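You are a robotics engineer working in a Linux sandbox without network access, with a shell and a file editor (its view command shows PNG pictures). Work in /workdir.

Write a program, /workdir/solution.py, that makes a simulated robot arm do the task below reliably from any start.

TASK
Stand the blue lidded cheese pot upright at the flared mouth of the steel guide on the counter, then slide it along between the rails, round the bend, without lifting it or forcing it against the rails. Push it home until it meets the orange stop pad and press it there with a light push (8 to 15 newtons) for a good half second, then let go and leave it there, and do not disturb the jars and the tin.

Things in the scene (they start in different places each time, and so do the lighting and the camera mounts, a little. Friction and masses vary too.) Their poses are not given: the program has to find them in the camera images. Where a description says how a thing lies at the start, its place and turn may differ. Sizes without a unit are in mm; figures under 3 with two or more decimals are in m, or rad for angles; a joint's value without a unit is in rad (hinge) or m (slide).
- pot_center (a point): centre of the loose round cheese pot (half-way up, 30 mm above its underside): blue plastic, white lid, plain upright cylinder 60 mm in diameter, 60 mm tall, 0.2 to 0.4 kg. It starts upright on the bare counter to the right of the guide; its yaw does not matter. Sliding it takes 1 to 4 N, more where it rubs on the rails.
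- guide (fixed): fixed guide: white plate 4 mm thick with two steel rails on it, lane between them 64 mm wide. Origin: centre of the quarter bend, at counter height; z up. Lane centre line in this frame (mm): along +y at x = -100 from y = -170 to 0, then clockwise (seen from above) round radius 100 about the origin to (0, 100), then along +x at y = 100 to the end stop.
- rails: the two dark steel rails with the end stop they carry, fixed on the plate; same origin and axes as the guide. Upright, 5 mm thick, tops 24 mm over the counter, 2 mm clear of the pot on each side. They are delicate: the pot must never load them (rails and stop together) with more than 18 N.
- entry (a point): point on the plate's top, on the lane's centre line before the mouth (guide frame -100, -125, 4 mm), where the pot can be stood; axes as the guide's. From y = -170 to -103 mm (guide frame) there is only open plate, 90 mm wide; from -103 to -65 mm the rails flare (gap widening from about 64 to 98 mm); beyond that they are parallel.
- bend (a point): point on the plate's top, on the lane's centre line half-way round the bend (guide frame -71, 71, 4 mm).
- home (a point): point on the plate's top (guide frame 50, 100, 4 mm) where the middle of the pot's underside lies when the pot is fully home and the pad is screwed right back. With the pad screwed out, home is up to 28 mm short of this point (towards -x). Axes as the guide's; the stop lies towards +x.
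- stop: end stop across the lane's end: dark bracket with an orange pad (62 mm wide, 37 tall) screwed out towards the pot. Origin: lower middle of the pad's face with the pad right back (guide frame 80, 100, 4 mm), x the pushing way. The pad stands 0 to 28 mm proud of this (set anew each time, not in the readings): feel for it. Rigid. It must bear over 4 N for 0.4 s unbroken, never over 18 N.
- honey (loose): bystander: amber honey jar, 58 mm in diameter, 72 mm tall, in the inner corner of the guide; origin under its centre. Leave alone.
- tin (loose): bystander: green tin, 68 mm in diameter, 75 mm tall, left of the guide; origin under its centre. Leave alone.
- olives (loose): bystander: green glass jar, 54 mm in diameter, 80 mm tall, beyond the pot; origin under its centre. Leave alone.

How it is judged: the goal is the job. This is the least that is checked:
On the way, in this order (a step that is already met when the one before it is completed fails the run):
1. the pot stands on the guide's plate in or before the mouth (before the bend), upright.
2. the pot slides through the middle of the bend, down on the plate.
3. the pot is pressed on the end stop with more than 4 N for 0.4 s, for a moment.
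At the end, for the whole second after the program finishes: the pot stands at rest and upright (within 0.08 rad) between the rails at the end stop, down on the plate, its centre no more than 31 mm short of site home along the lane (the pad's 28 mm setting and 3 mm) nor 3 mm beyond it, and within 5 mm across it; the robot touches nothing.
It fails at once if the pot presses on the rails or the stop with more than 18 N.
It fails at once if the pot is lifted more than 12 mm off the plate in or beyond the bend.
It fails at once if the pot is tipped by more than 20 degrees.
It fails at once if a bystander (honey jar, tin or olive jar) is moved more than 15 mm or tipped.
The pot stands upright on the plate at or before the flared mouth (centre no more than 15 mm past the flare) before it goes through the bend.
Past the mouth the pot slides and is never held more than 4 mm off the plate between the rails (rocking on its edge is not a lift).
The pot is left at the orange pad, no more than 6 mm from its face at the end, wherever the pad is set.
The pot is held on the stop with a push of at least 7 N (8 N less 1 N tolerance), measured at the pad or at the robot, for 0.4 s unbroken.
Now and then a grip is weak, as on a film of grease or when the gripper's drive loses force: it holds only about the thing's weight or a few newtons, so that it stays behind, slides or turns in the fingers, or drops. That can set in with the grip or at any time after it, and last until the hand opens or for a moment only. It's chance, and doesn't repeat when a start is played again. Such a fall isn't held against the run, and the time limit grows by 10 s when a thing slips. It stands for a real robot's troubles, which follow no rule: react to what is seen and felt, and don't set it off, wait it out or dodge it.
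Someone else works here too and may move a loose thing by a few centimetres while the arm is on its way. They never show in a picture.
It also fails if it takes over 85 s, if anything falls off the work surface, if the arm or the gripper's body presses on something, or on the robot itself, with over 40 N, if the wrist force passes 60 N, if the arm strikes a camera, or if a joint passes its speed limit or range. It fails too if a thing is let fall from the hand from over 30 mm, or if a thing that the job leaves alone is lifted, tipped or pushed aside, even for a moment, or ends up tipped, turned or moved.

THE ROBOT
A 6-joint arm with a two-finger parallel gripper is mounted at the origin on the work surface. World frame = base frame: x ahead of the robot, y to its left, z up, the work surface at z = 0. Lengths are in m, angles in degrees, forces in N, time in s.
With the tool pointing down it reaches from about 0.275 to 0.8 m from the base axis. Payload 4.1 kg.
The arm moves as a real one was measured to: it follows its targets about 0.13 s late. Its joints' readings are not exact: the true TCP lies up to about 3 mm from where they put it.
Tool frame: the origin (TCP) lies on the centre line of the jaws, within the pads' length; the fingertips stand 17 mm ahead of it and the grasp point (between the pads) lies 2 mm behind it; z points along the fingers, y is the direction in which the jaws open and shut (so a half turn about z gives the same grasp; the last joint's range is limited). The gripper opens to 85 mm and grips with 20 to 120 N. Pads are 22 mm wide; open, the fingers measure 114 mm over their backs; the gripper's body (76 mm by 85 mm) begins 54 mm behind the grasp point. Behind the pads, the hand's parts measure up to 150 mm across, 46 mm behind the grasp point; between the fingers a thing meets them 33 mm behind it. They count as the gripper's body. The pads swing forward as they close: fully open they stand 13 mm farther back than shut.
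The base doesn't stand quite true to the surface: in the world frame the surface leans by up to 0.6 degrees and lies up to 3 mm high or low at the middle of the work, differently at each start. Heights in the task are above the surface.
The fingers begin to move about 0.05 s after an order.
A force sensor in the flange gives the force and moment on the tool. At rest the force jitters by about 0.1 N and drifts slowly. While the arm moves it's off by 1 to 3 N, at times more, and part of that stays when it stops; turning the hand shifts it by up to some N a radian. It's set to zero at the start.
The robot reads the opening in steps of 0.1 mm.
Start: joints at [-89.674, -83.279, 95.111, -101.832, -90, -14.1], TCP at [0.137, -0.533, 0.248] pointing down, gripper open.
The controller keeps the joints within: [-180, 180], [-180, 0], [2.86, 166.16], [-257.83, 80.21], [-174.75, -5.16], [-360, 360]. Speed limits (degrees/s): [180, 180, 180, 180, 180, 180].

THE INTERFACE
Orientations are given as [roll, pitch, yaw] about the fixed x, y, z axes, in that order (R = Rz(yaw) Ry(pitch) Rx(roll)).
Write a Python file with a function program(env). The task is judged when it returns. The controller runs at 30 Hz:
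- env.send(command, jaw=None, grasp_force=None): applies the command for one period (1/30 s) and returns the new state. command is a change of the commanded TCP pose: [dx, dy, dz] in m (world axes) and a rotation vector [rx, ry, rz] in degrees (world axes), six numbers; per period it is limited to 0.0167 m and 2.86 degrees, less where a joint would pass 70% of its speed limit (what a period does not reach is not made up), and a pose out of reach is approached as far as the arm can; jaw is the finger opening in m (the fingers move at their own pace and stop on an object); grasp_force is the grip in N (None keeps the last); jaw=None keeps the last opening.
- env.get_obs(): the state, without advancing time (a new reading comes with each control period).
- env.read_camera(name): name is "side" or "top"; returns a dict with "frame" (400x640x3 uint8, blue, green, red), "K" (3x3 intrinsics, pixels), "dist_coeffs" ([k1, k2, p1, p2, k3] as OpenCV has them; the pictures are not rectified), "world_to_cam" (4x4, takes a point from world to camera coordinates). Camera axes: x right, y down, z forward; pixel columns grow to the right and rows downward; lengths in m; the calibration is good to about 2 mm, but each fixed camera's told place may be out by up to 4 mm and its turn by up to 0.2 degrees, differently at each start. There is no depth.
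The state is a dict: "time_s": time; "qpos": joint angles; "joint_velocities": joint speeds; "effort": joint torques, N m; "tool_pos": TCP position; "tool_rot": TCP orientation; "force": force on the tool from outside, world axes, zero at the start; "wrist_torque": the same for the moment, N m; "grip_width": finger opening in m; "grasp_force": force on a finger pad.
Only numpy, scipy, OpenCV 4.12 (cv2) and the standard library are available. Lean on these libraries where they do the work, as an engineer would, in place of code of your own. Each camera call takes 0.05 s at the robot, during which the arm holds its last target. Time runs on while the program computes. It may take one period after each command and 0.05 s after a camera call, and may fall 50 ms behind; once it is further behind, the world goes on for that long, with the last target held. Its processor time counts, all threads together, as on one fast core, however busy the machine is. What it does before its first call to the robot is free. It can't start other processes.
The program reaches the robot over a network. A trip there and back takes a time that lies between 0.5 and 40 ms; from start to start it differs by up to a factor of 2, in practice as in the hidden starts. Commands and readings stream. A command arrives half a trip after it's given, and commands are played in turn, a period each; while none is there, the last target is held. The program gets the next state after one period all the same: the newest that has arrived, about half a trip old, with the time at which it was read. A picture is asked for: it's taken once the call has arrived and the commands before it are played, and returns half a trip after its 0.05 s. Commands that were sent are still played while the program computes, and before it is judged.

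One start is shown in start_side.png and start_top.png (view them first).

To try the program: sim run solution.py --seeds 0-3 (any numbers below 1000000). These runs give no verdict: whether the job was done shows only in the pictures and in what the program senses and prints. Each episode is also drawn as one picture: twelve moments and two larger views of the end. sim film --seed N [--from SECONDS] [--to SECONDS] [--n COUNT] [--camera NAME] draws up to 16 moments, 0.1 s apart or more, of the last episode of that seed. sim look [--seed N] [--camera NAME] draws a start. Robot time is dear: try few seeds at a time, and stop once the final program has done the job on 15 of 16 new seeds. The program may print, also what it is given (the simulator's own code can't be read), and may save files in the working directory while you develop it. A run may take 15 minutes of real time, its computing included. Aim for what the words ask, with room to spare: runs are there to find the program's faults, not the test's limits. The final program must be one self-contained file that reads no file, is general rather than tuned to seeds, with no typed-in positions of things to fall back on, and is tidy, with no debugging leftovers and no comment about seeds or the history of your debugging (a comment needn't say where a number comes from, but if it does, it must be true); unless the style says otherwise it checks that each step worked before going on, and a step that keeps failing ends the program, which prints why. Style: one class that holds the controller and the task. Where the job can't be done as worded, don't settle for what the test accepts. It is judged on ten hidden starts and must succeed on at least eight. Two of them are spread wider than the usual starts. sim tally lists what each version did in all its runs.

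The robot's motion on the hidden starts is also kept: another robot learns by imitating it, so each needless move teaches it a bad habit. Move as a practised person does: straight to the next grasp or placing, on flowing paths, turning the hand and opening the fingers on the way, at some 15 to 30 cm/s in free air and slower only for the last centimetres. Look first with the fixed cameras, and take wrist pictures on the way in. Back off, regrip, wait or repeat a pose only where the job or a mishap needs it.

View /workdir/start_side.png

View /workdir/start_top.png

```bash
cd /workdir; ls -la; sim --help; nproc; python3 -V
```

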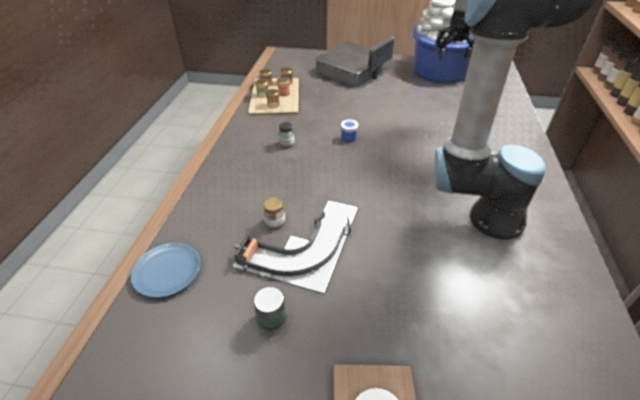

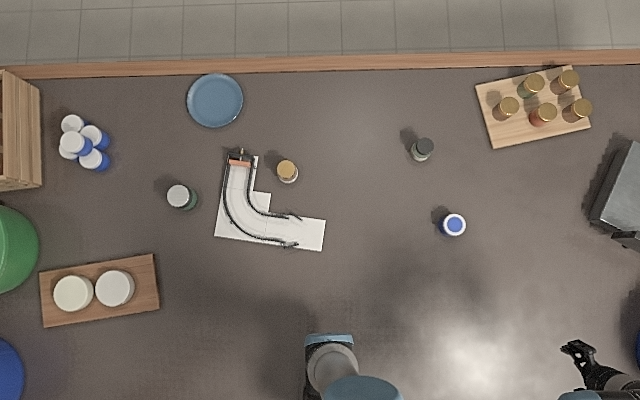

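```text
total 672
drwxr-xr-x  3 agent agent   4096 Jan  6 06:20 .
drwxr-xr-x 23 root  root    4096 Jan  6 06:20 ..
drwxr-xr-x  2 agent agent   4096 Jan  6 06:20 pics
-rw-r--r--  1 agent agent 324412 Jan  1  1970 start_side.png
-rw-r--r--  1 agent agent 347529 Jan  1  1970 start_top.png
usage: sim [-h] {run,look,film,tally} ...

positional arguments:
  {run,look,film,tally}

options:
  -h, --help            show this help message and exit
4
Python 3.13.15
```

```bash
cd /workdir; sim run --help; sim look --help; sim film --help; mkdir -p d; cat > cap.py <<'E'
import numpy as np, pickle, time, os
def program(env):
    o=env.get_obs()
    d={'obs':o}
    for n in ('top','side'):
        d[n]=env.read_camera(n)
        d[n+'2']=env.read_camera(n)
    print(o)
    for n in ('top','side'):
        print({k:v for k,v in d[n].items() if k!='frame'})
    print(os.getcwd(), [a for a in dir(env) if a[0]!='_'])
    pickle.dump(d,open('/workdir/d/cap_%d.pkl'%time.time_ns(),'wb'))
E
time sim run cap.py --seeds 0-1; ls d pics
```

```text
usage: sim run [-h] [--seeds SEEDS] [--film] program

positional arguments:
  program

options:
  -h, --help     show this help message and exit
  --seeds SEEDS
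  --film
usage: sim look [-h] [--seed SEED] [--camera CAMERA]

options:
  -h, --help       show this help message and exit
  --seed SEED
  --camera CAMERA
usage: sim film [-h] [--seed SEED] [--from START] [--to STOP] [--n N]
                [--camera CAMERA]

options:
  -h, --help       show this help message and exit
  --seed SEED
  --from START
  --to STOP
  --n N
  --camera CAMERA
seed 0: ran (1.52 s)
  peaks (forces smoothed over 0.04 s; joint_speed as a share of its limit): {'wrist_N': 0.02, 'joint_speed': 0.0}
  printed:
    {'time_s': 0.0, 'qpos': array([ -89.67362452,  -83.27941552,   95.11145236, -101.83155975,
            -90.00021046,  -14.1009497 ]), 'joint_velocities': array([ 0.07251139, -0.05863112, -0.20453026, -0.04299543, -0.15513777,
            0.00725967]), 'effort': array([-7.63285320e-02, -2.77889306e+01, -2.27157196e+01, -2.52736718e+00,
            1.49693160e-03,  1.50464563e-03]), 'tool_pos': array([ 0.13703532, -0.53263375,  0.24830186]), 'tool_rot': array([ 1.79999912e+02,  5.13988903e-04, -7.55726748e+01]), 'force': array([0., 0., 0.]), 'wrist_torque': array([-4.54392508e-05, -6.39344776e-04,  3.86746304e-04]), 'grasp_force': 0.0, 'grip_width': 0.085396}
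    {'K': array([[418.17315403,   0.        , 314.45646807],
           [  0.        , 418.17315403, 196.75600024],
           [  0.        ,   0.        ,   1.        ]]), 'dist_coeffs': array([-0.01888029,  0.        ,  0.        ,  0.        ,  0.        ]), 'world_to_cam': array([[ 0.01248067, -0.99990568, -0.00573232,  0.01116799],
           [-0.99395743, -0.01178078, -0.10913218,  0.5344971 ],
           [ 0.10905435,  0.00705972, -0.99401072,  1.14961773],
           [ 0.        ,  0.        ,  0.        ,  1.        ]])}
    {'K': array([[394.54520001,   0.        , 316.48010812],
           [  0.        , 394.54520001, 195.21452967],
           [  0.        ,   0.        ,   1.        ]]), 'dist_coeffs': array([0.01167096, 0.        , 0.        , 0.        , 0.        ]), 'world_to_cam': array([[-0.98187165, -0.18948101, -0.00500083,  0.52879479],
           [-0.12390932,  0.66160394, -0.73954493,  0.09500984],
           [ 0.14343829, -0.72551855, -0.67308862,  1.13093186],
           [ 0.        ,  0.        ,  0.        ,  1.        ]])}
    /workdir ['PlanningError', 'get_obs', 'read_camera', 'send']
seed 1: ran (1.52 s)
  peaks (forces smoothed over 0.04 s; joint_speed as a share of its limit): {'wrist_N': 0.03, 'joint_speed': 0.0}
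  printed:
    {'time_s': 0.0, 'qpos': array([ -89.67362452,  -83.27941552,   95.11076481, -101.83224729,
            -90.00021046,  -14.10026216]), 'joint_velocities': array([-0.03696379,  0.02420622, -0.19526877,  0.04996686,  0.14328492,
            0.14503451]), 'effort': array([ 2.50900522e-01, -2.80308970e+01, -2.26777210e+01, -2.51700249e+00,
            1.86883856e-02,  3.35862180e-03]), 'tool_pos': array([ 0.13703536, -0.53264087,  0.24830886]), 'tool_rot': array([ 1.79999577e+02, -8.19680374e-04, -7.55733624e+01]), 'force': array([0., 0., 0.]), 'wrist_torque': array([0.00741037, 0.00493996, 0.00279231]), 'grasp_force': 0.0, 'grip_width': 0.085396}
    {'K': array([[418.17315403,   0.        , 314.45646807],
           [  0.        , 418.17315403, 196.75600024],
           [  0.        ,   0.        ,   1.        ]]), 'dist_coeffs': array([-0.01888029,  0.        ,  0.        ,  0.        ,  0.        ]), 'world_to_cam': array([[ 0.0144127 , -0.99951977,  0.02743182, -0.00187565],
           [-0.99441748, -0.01719633, -0.10410649,  0.53860981],
           [ 0.10452823, -0.02577822, -0.99418778,  1.13328454],
           [ 0.        ,  0.        ,  0.        ,  1.        ]])}
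    {'K': array([[394.54520001,   0.        , 316.48010812],
           [  0.        , 394.54520001, 195.21452967],
           [  0.        ,   0.        ,   1.        ]]), 'dist_coeffs': array([0.01167096, 0.        , 0.        , 0.        , 0.        ]), 'world_to_cam': array([[-0.98783973, -0.15535653,  0.00608335,  0.51577525],
           [-0.10810464,  0.65821365, -0.74502898,  0.08903972],
           [ 0.11174097, -0.73662687, -0.66700436,  1.13904428],
           [ 0.        ,  0.        ,  0.        ,  1.        ]])}
    /workdir ['PlanningError', 'get_obs', 'read_camera', 'send']
2 run
d:
cap_1799216464377798397.pkl
cap_1799216464563851596.pkl

pics:

real	0m6.368s
user	0m0.023s
sys	0m0.004s
```

```bash
cd /workdir; sed -i '/print/d' cap.py; sim run cap.py --seeds 2-15 | tail -3; cat > v.py <<'E'
import pickle,glob,cv2,numpy as np
F=sorted(glob.glob('d/cap_*.pkl'))
D=[pickle.load(open(f,'rb')) for f in F]
print(len(D))
cv2.imwrite('m_top.png',np.vstack([np.hstack([D[i*4+j]['top']['frame'][40:340,100:580] for j in range(4)]) for i in range(4)]))
cv2.imwrite('m_side.png',np.vstack([np.hstack([D[i*4+j]['side']['frame'][60:360,100:580] for j in range(4)]) for i in range(4)]))
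d=D[0]
cv2.imwrite('z.png',np.vstack([cv2.resize(d['top']['frame'][120:280,150:500],None,fx=4,fy=4,interpolation=cv2.INTER_CUBIC),cv2.resize(d['side']['frame'][100:340,130:480],None,fx=4,fy=4,interpolation=cv2.INTER_CUBIC)]))
print(np.std(d['top']['frame'].astype(float)-d['top2']['frame']),np.std(d['side']['frame'].astype(float)-d['side2']['frame']))
E
python3 v.py; ls pics
```

View /workdir/m_top.png

View /workdir/m_side.png

View /workdir/z.png

```text
        ^^^^^^
    IndentationError: expected an indented block after 'for' statement on line 8
14 run
2
Traceback (most recent call last):
  File "/workdir/v.py", line 5, in <module>
    cv2.imwrite('m_top.png',np.vstack([np.hstack([D[i*4+j]['top']['frame'][40:340,100:580] for j in range(4)]) for i in range(4)]))
                                                  ~^^^^^^^
IndexError: list index out of range
```

```text
The path /workdir/m_top.png does not exist. Please provide a valid path.
```

```text
The path /workdir/m_side.png does not exist. Please provide a valid path.
```

```text
The path /workdir/z.png does not exist. Please provide a valid path.
```

```bash
cd /workdir; cat > cap.py <<'E'
import pickle, time
def program(env):
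    d={'obs':env.get_obs()}
    for n in ('top','side'):
        d[n]=env.read_camera(n)
        d[n+'2']=env.read_camera(n)
    pickle.dump(d,open('/workdir/d/cap_%d.pkl'%time.time_ns(),'wb'))
E
sim run cap.py --seeds 2-15 | tail -3; python3 v.py
```

View /workdir/m_top.png

View /workdir/m_side.png

View /workdir/z.png

```text
seed 15: ran (1.52 s)
  peaks (forces smoothed over 0.04 s; joint_speed as a share of its limit): {'wrist_N': 0.02, 'joint_speed': 0.0}
14 run
16
3.279928786407714 2.2171311630900625
```

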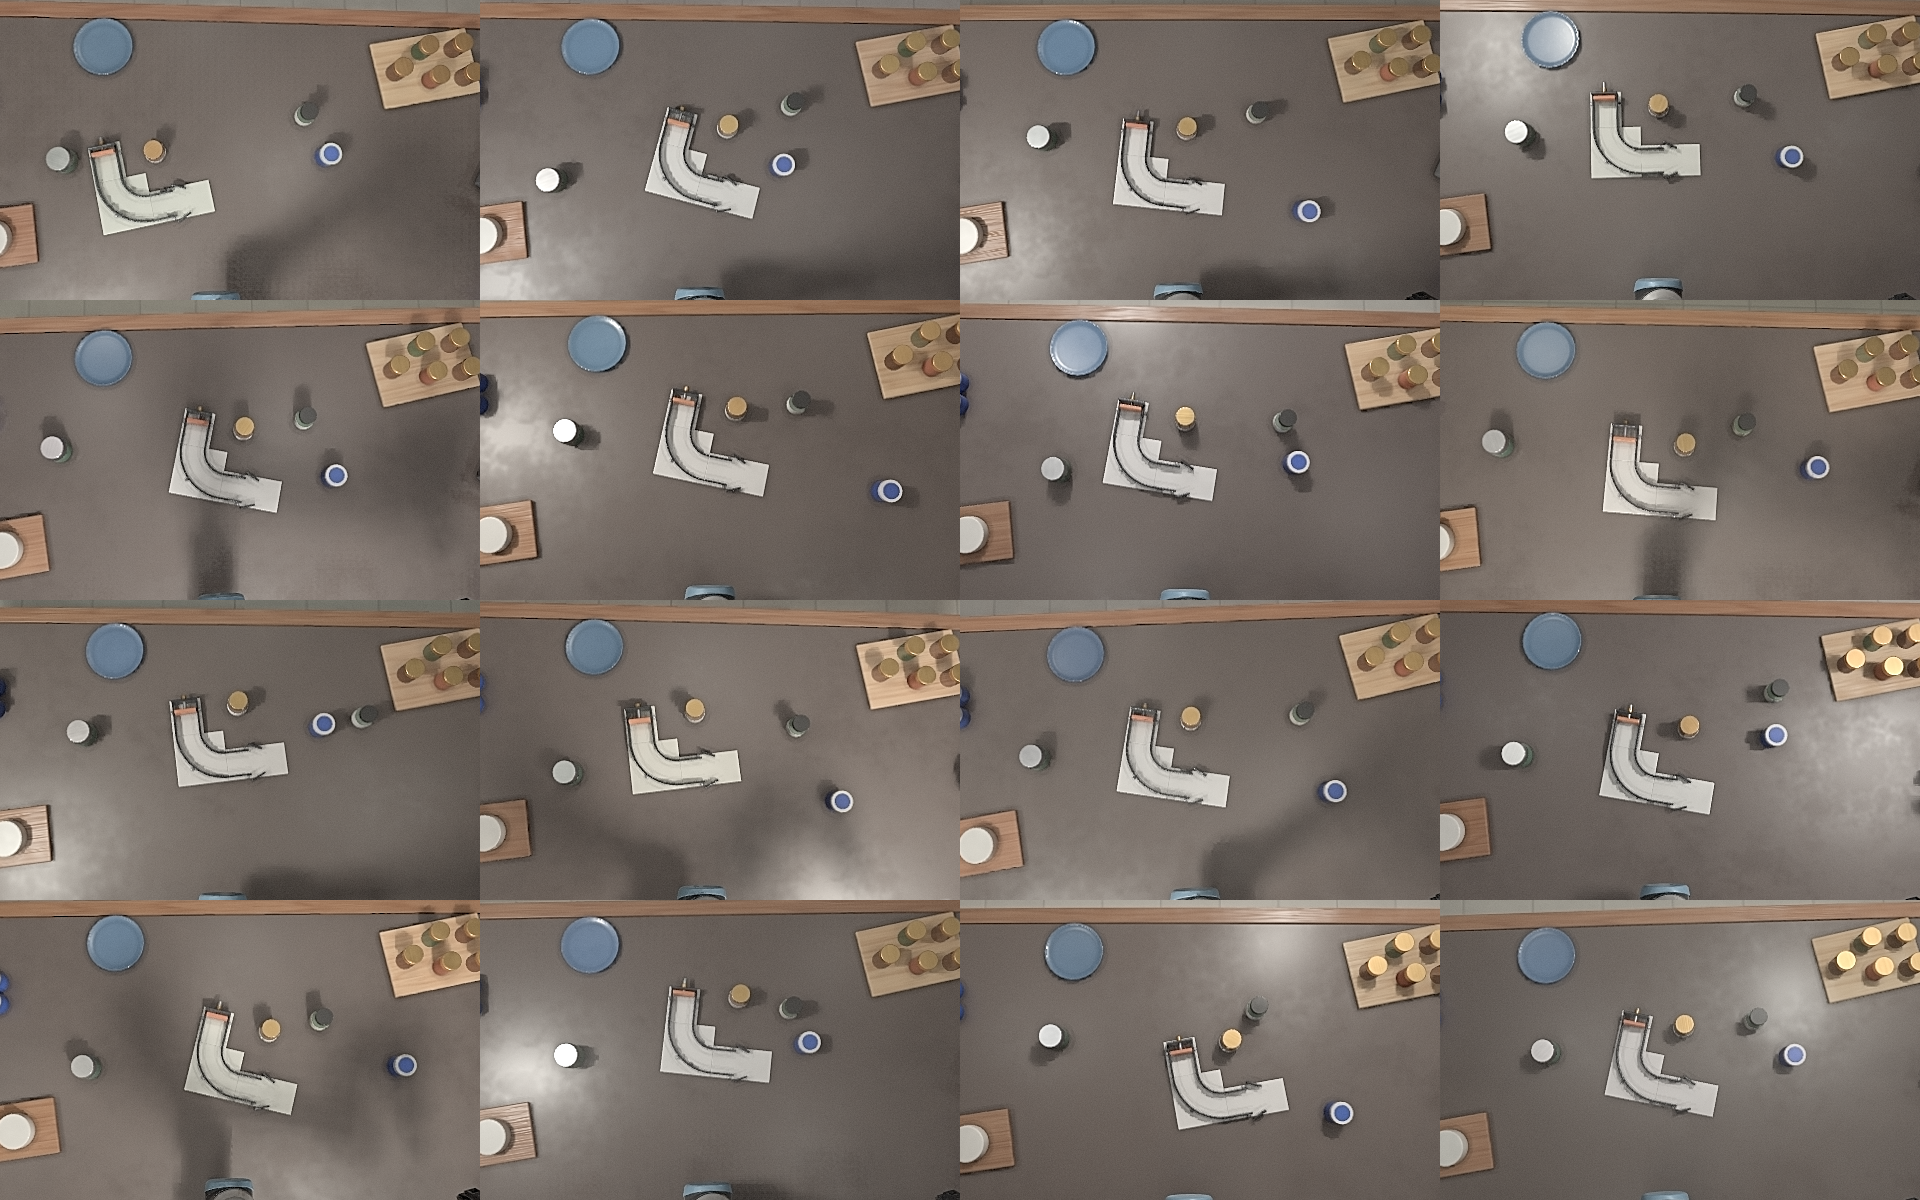

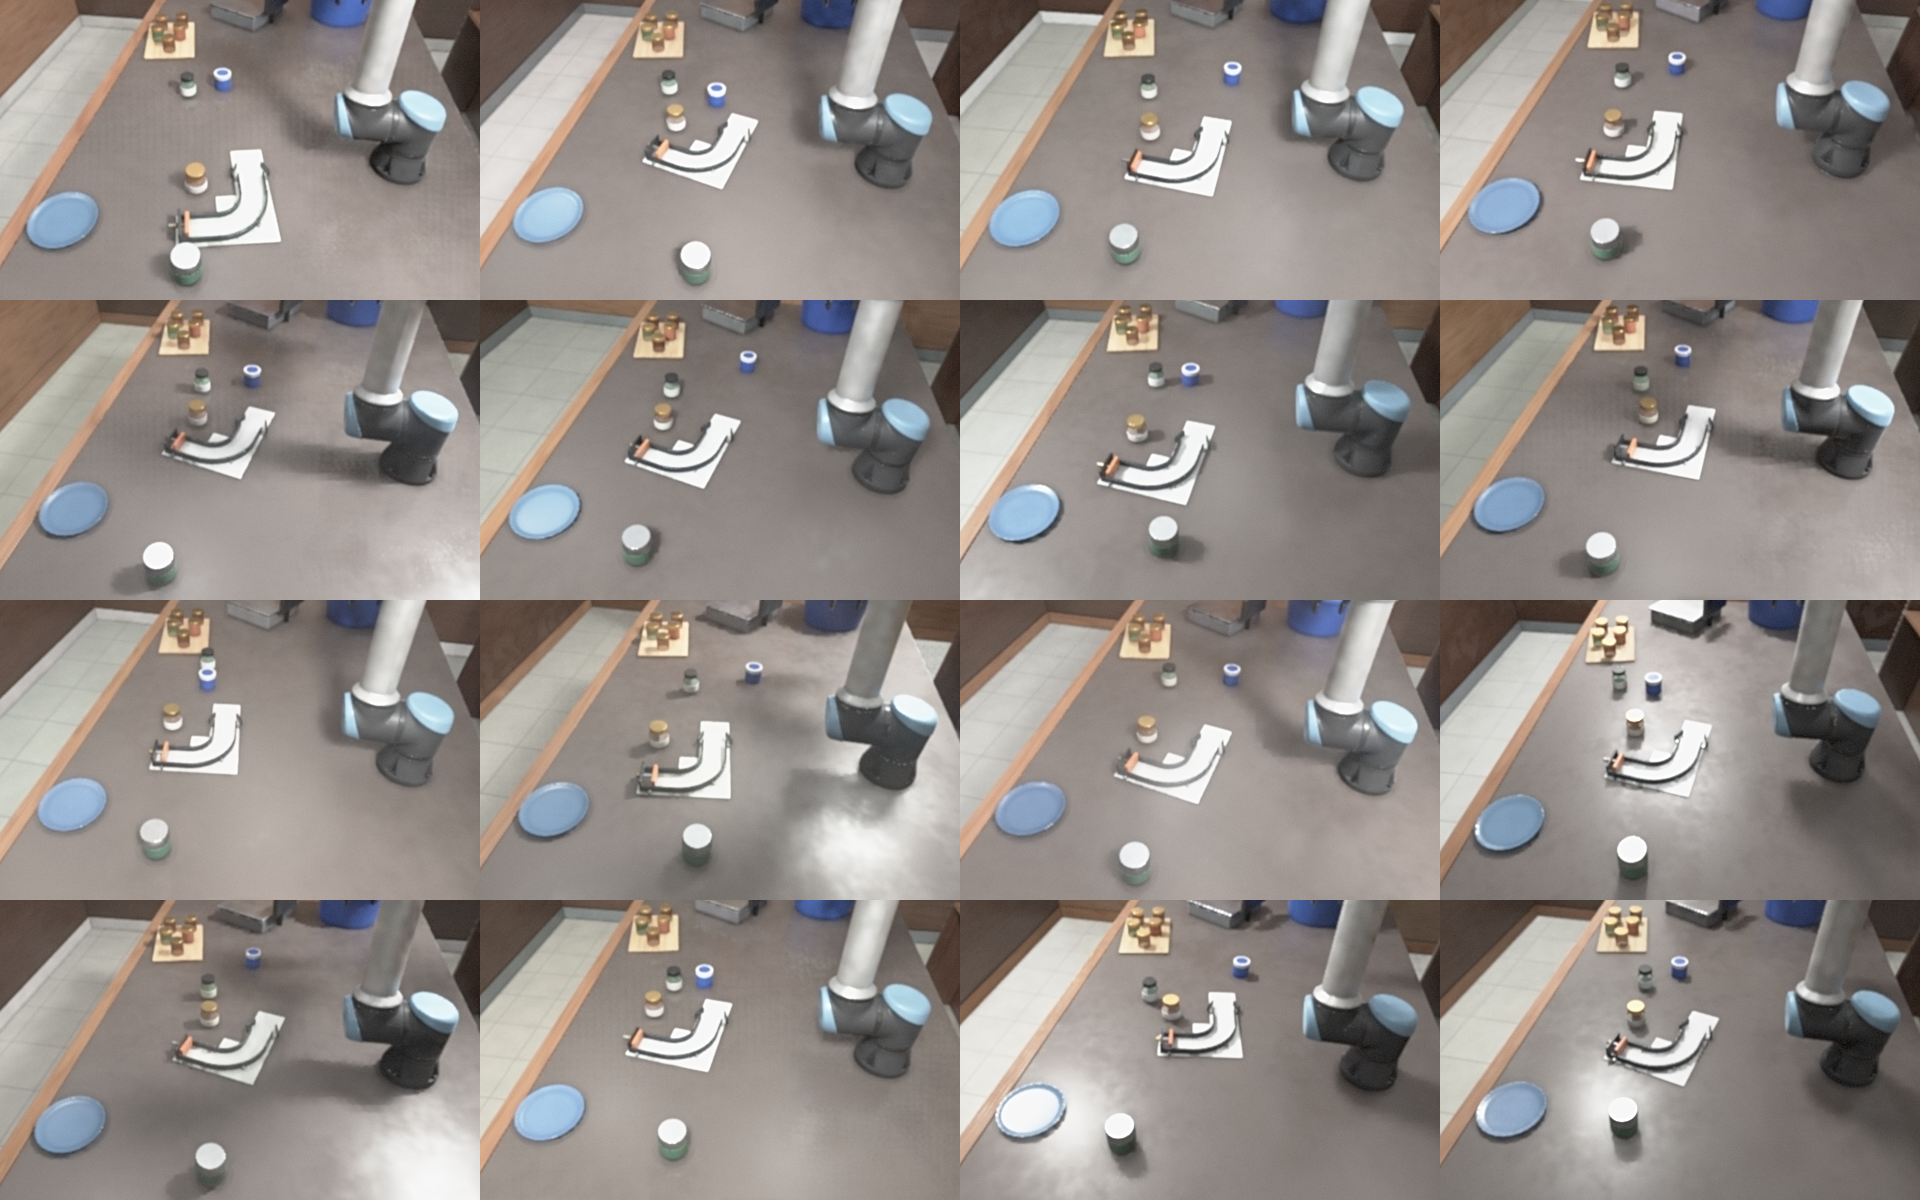

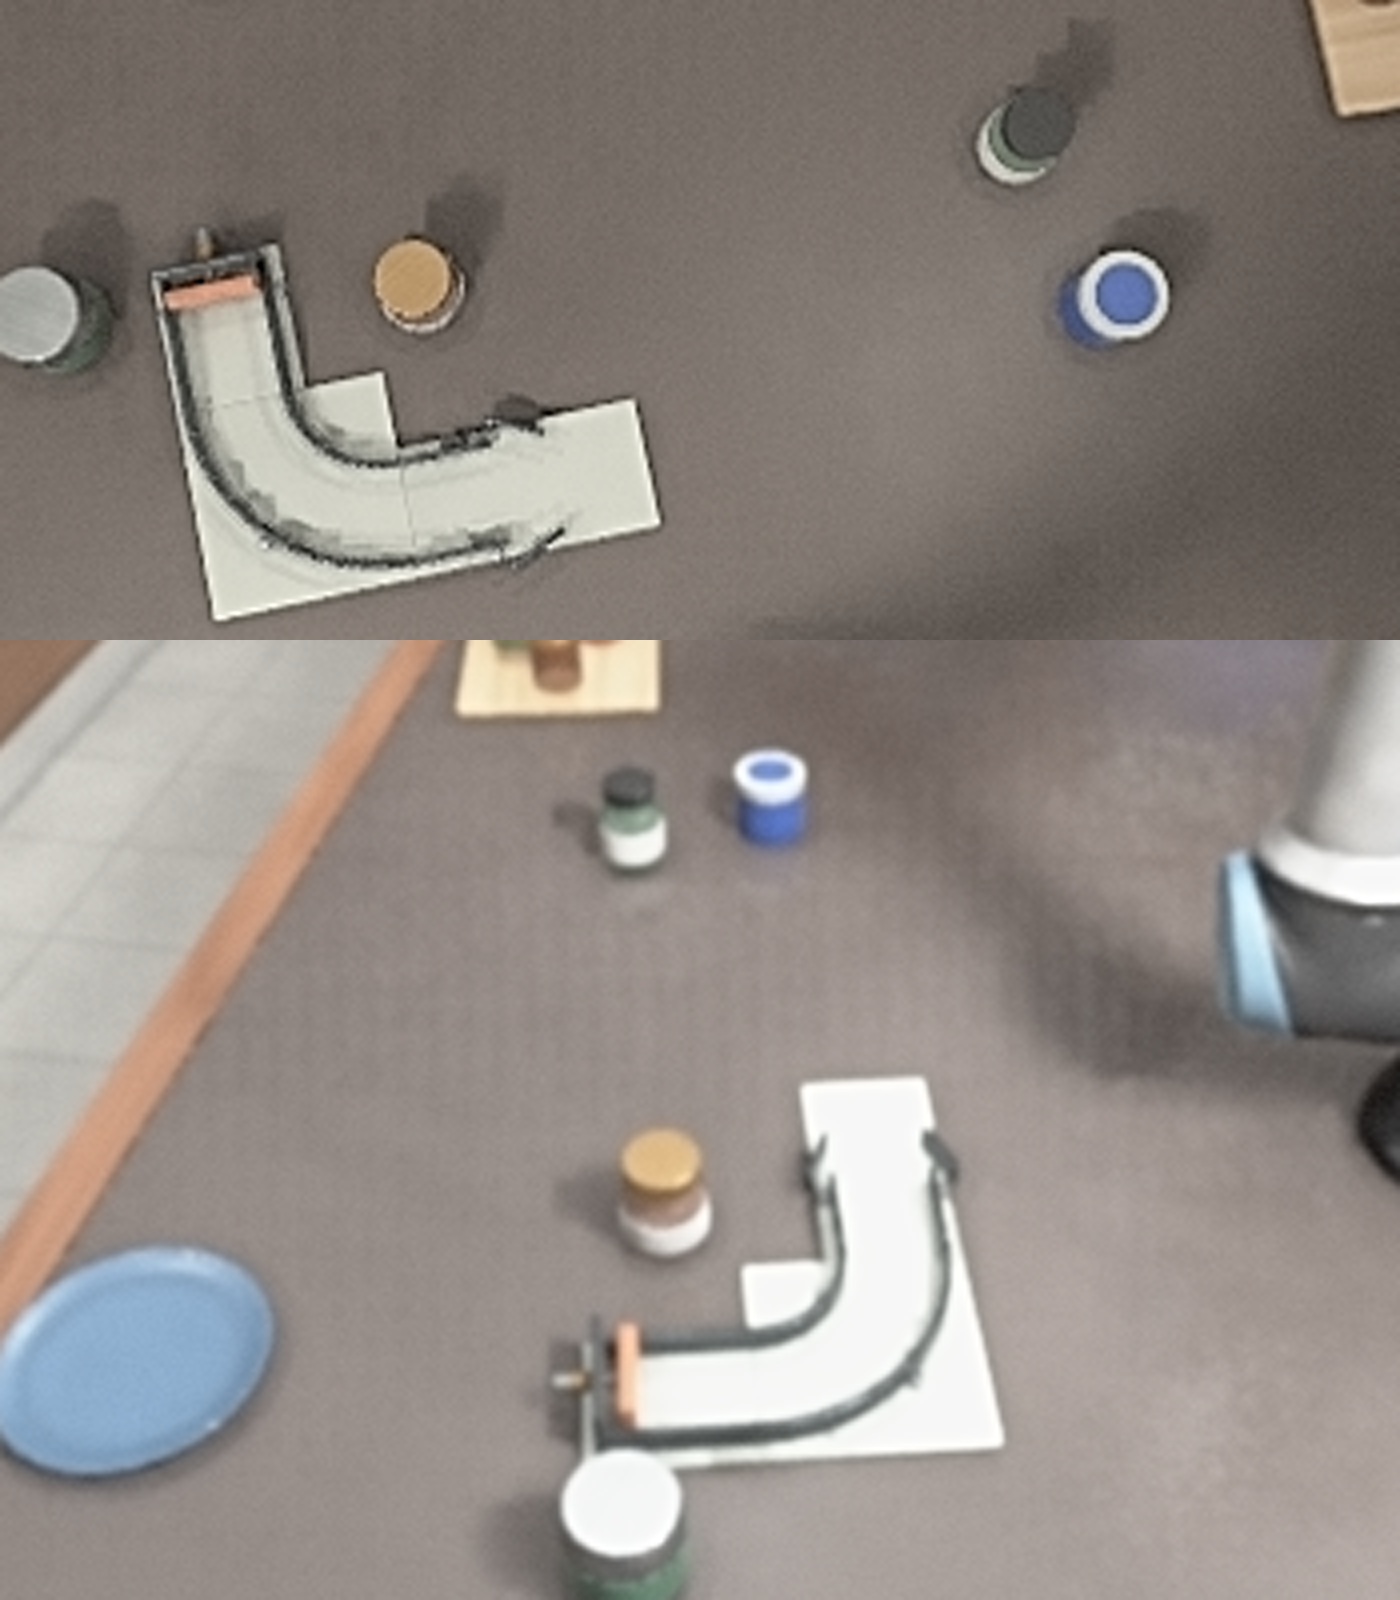

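```bash
cd /workdir; cat > r.py <<'E'
import pickle,glob,cv2,numpy as np
from scipy.optimize import least_squares
F=sorted(glob.glob('d/cap_*.pkl'))
D=[pickle.load(open(f,'rb')) for f in F]
def proj(c,P):
    T=c['world_to_cam'];q=P@T[:3,:3].T+T[:3,3];u=q[...,:2]/q[...,2:];u=u*(1+c['dist_coeffs'][0]*(u**2).sum(-1,keepdims=True))
    return u*[c['K'][0,0],c['K'][1,1]]+c['K'][:2,2]
def warp(c,pose,z,xs,ys):
    X,Y=np.meshgrid(xs,ys);co,s=np.cos(pose[2]),np.sin(pose[2])
    P=np.stack([pose[0]+co*X-s*Y,pose[1]+s*X+co*Y,0*X+z],-1)
    return cv2.remap(c['frame'],proj(c,P).astype('f4'),None,cv2.INTER_CUBIC)
def back(c,uv,z):
    n=cv2.undistortPoints(np.array(uv,float).reshape(-1,1,2),c['K'],c['dist_coeffs']).reshape(-1,2)
    T=np.linalg.inv(c['world_to_cam']);r=np.c_[n,np.ones(len(n))]@T[:3,:3].T
    return T[:3,3]+r*((z-T[2,3])/r[:,2:])
if __name__=='__main__':
    c=D[0]['top']
    uv=np.array([[215,620],[660,524],[635,399],[383,372],[152,273]])/4+[150,120]-0.375
    P=back(c,uv,.004);print(P)
    a=P[0]-P[1];yaw=np.arctan2(a[1],a[0])-np.pi/2;print(np.degrees(yaw))
    R=np.array([[np.cos(yaw),-np.sin(yaw)],[np.sin(yaw),np.cos(yaw)]])
    o=(P[1,:2]+P[2,:2])/2-R@[-.1,-.17];print((P[:,:2]-o)@R)
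    xs=np.arange(-.18,.16,.0004);ys=np.arange(.18,-.2,-.0004)
    ims=[warp(D[0][n],[*o,yaw],.004,xs,ys) for n in('top','side')]
    for im in ims:
        for v in np.arange(-.15,.16,.05):
            i=int((v+.18)/.0004);im[::6,i]=(0,0,255);i=int((.18-v)/.0004);im[i,::6]=(0,0,255)
    cv2.imwrite('z.png',np.hstack(ims))
E
python3 r.py; sim look --seed 3 --camera wrist; sim look --seed 3;ls pics
```

View /workdir/z.png

```text
[[0.31919479 0.31031838 0.004     ]
 [0.38955124 0.00337853 0.004     ]
 [0.47671958 0.02225639 0.004     ]
 [0.49287042 0.19975893 0.004     ]
 [0.56012321 0.36453461 0.004     ]]
12.910258966528
[[-1.44591302e-01  1.45437597e-01]
 [-1.44591302e-01 -1.69462552e-01]
 [-5.54086984e-02 -1.70537448e-01]
 [-7.68352052e-06 -1.13045909e-03]
 [ 1.02359980e-01  1.44453960e-01]]
picture: /workdir/pics/look_2.png
look_2.png
refused: cameras: side, top
```

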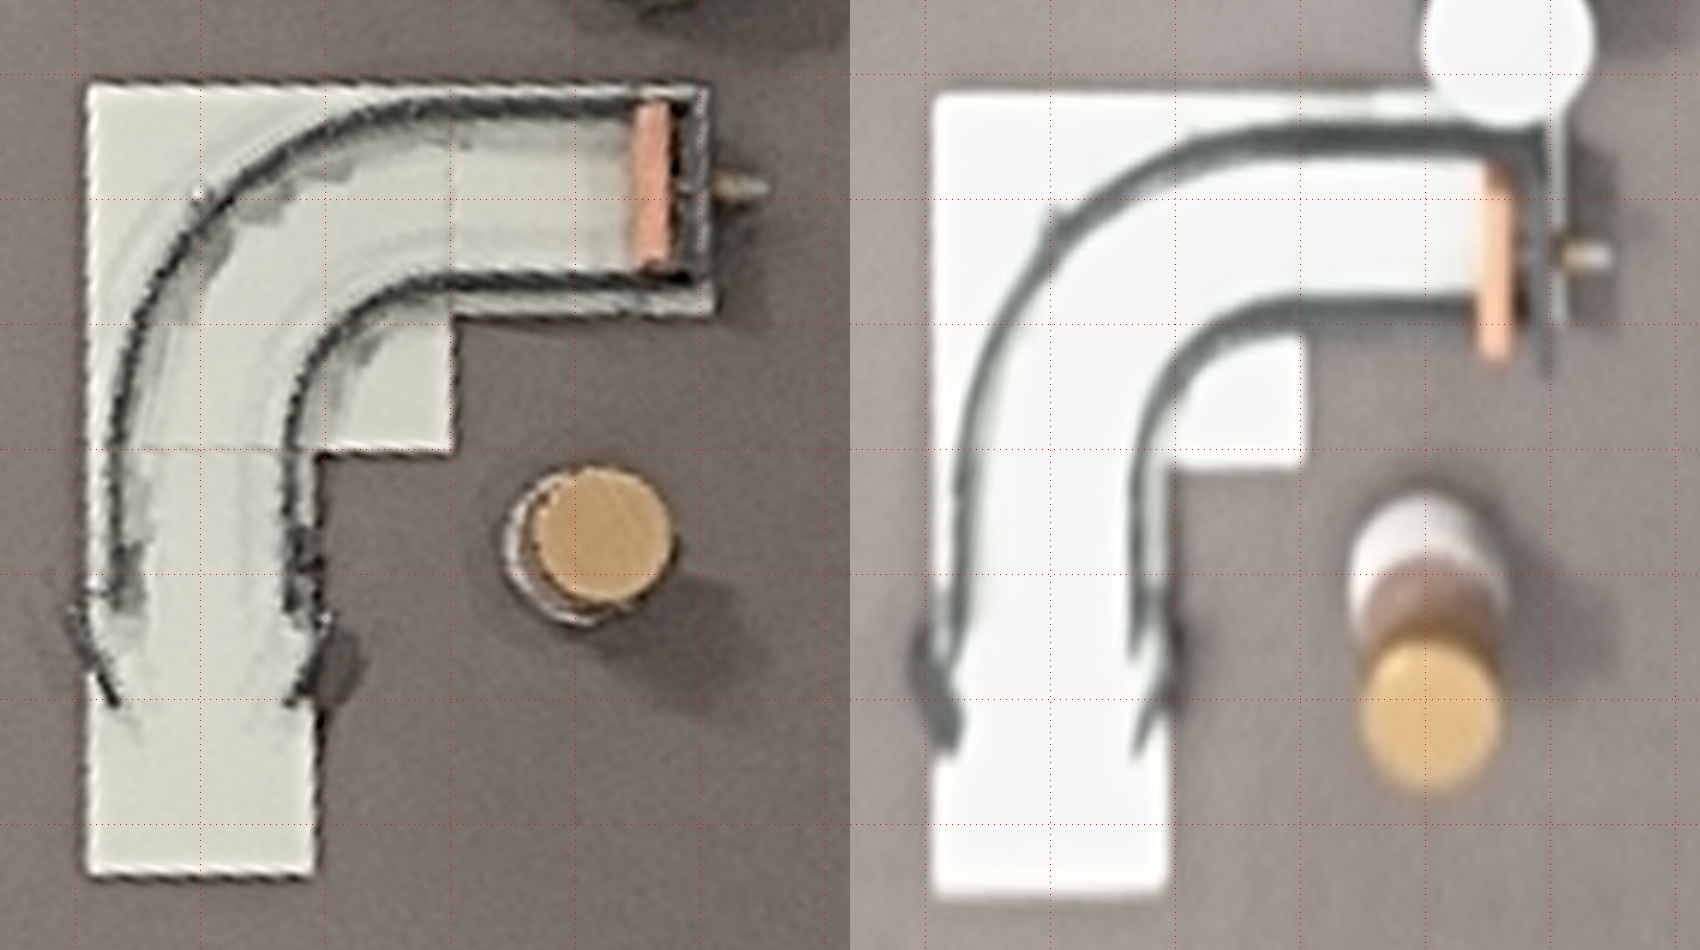

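```bash
cd /workdir; cat > v2.py <<'E'
from r import *
rows=[]
for n in('top','side'):
  for k in range(2):
    row=[]
    for i in ([1,6,8,11],[12,13,14,15])[k]:
        c=D[i]['top'];f=c['frame'].astype(int);b=(f[...,0]-f[...,2]>50)&(f[...,0]-f[...,1]>40);b[:,:330]=0;b[:,560:]=0;b[300:]=0
        v,u=np.nonzero(b);p=back(c,[[u.mean(),v.mean()]],.06)[0]+[.04,.03,0]
        u,v=proj(D[i][n],p).astype(int);h=48 if n=='top' else 40
        row.append(cv2.resize(D[i][n]['frame'][v-h:v+h,u-h:u+h],(480,480),interpolation=cv2.INTER_CUBIC))
    rows.append(np.hstack(row))
cv2.imwrite('z.png',np.vstack(rows))
E
python3 v2.py
```

View /workdir/z.png

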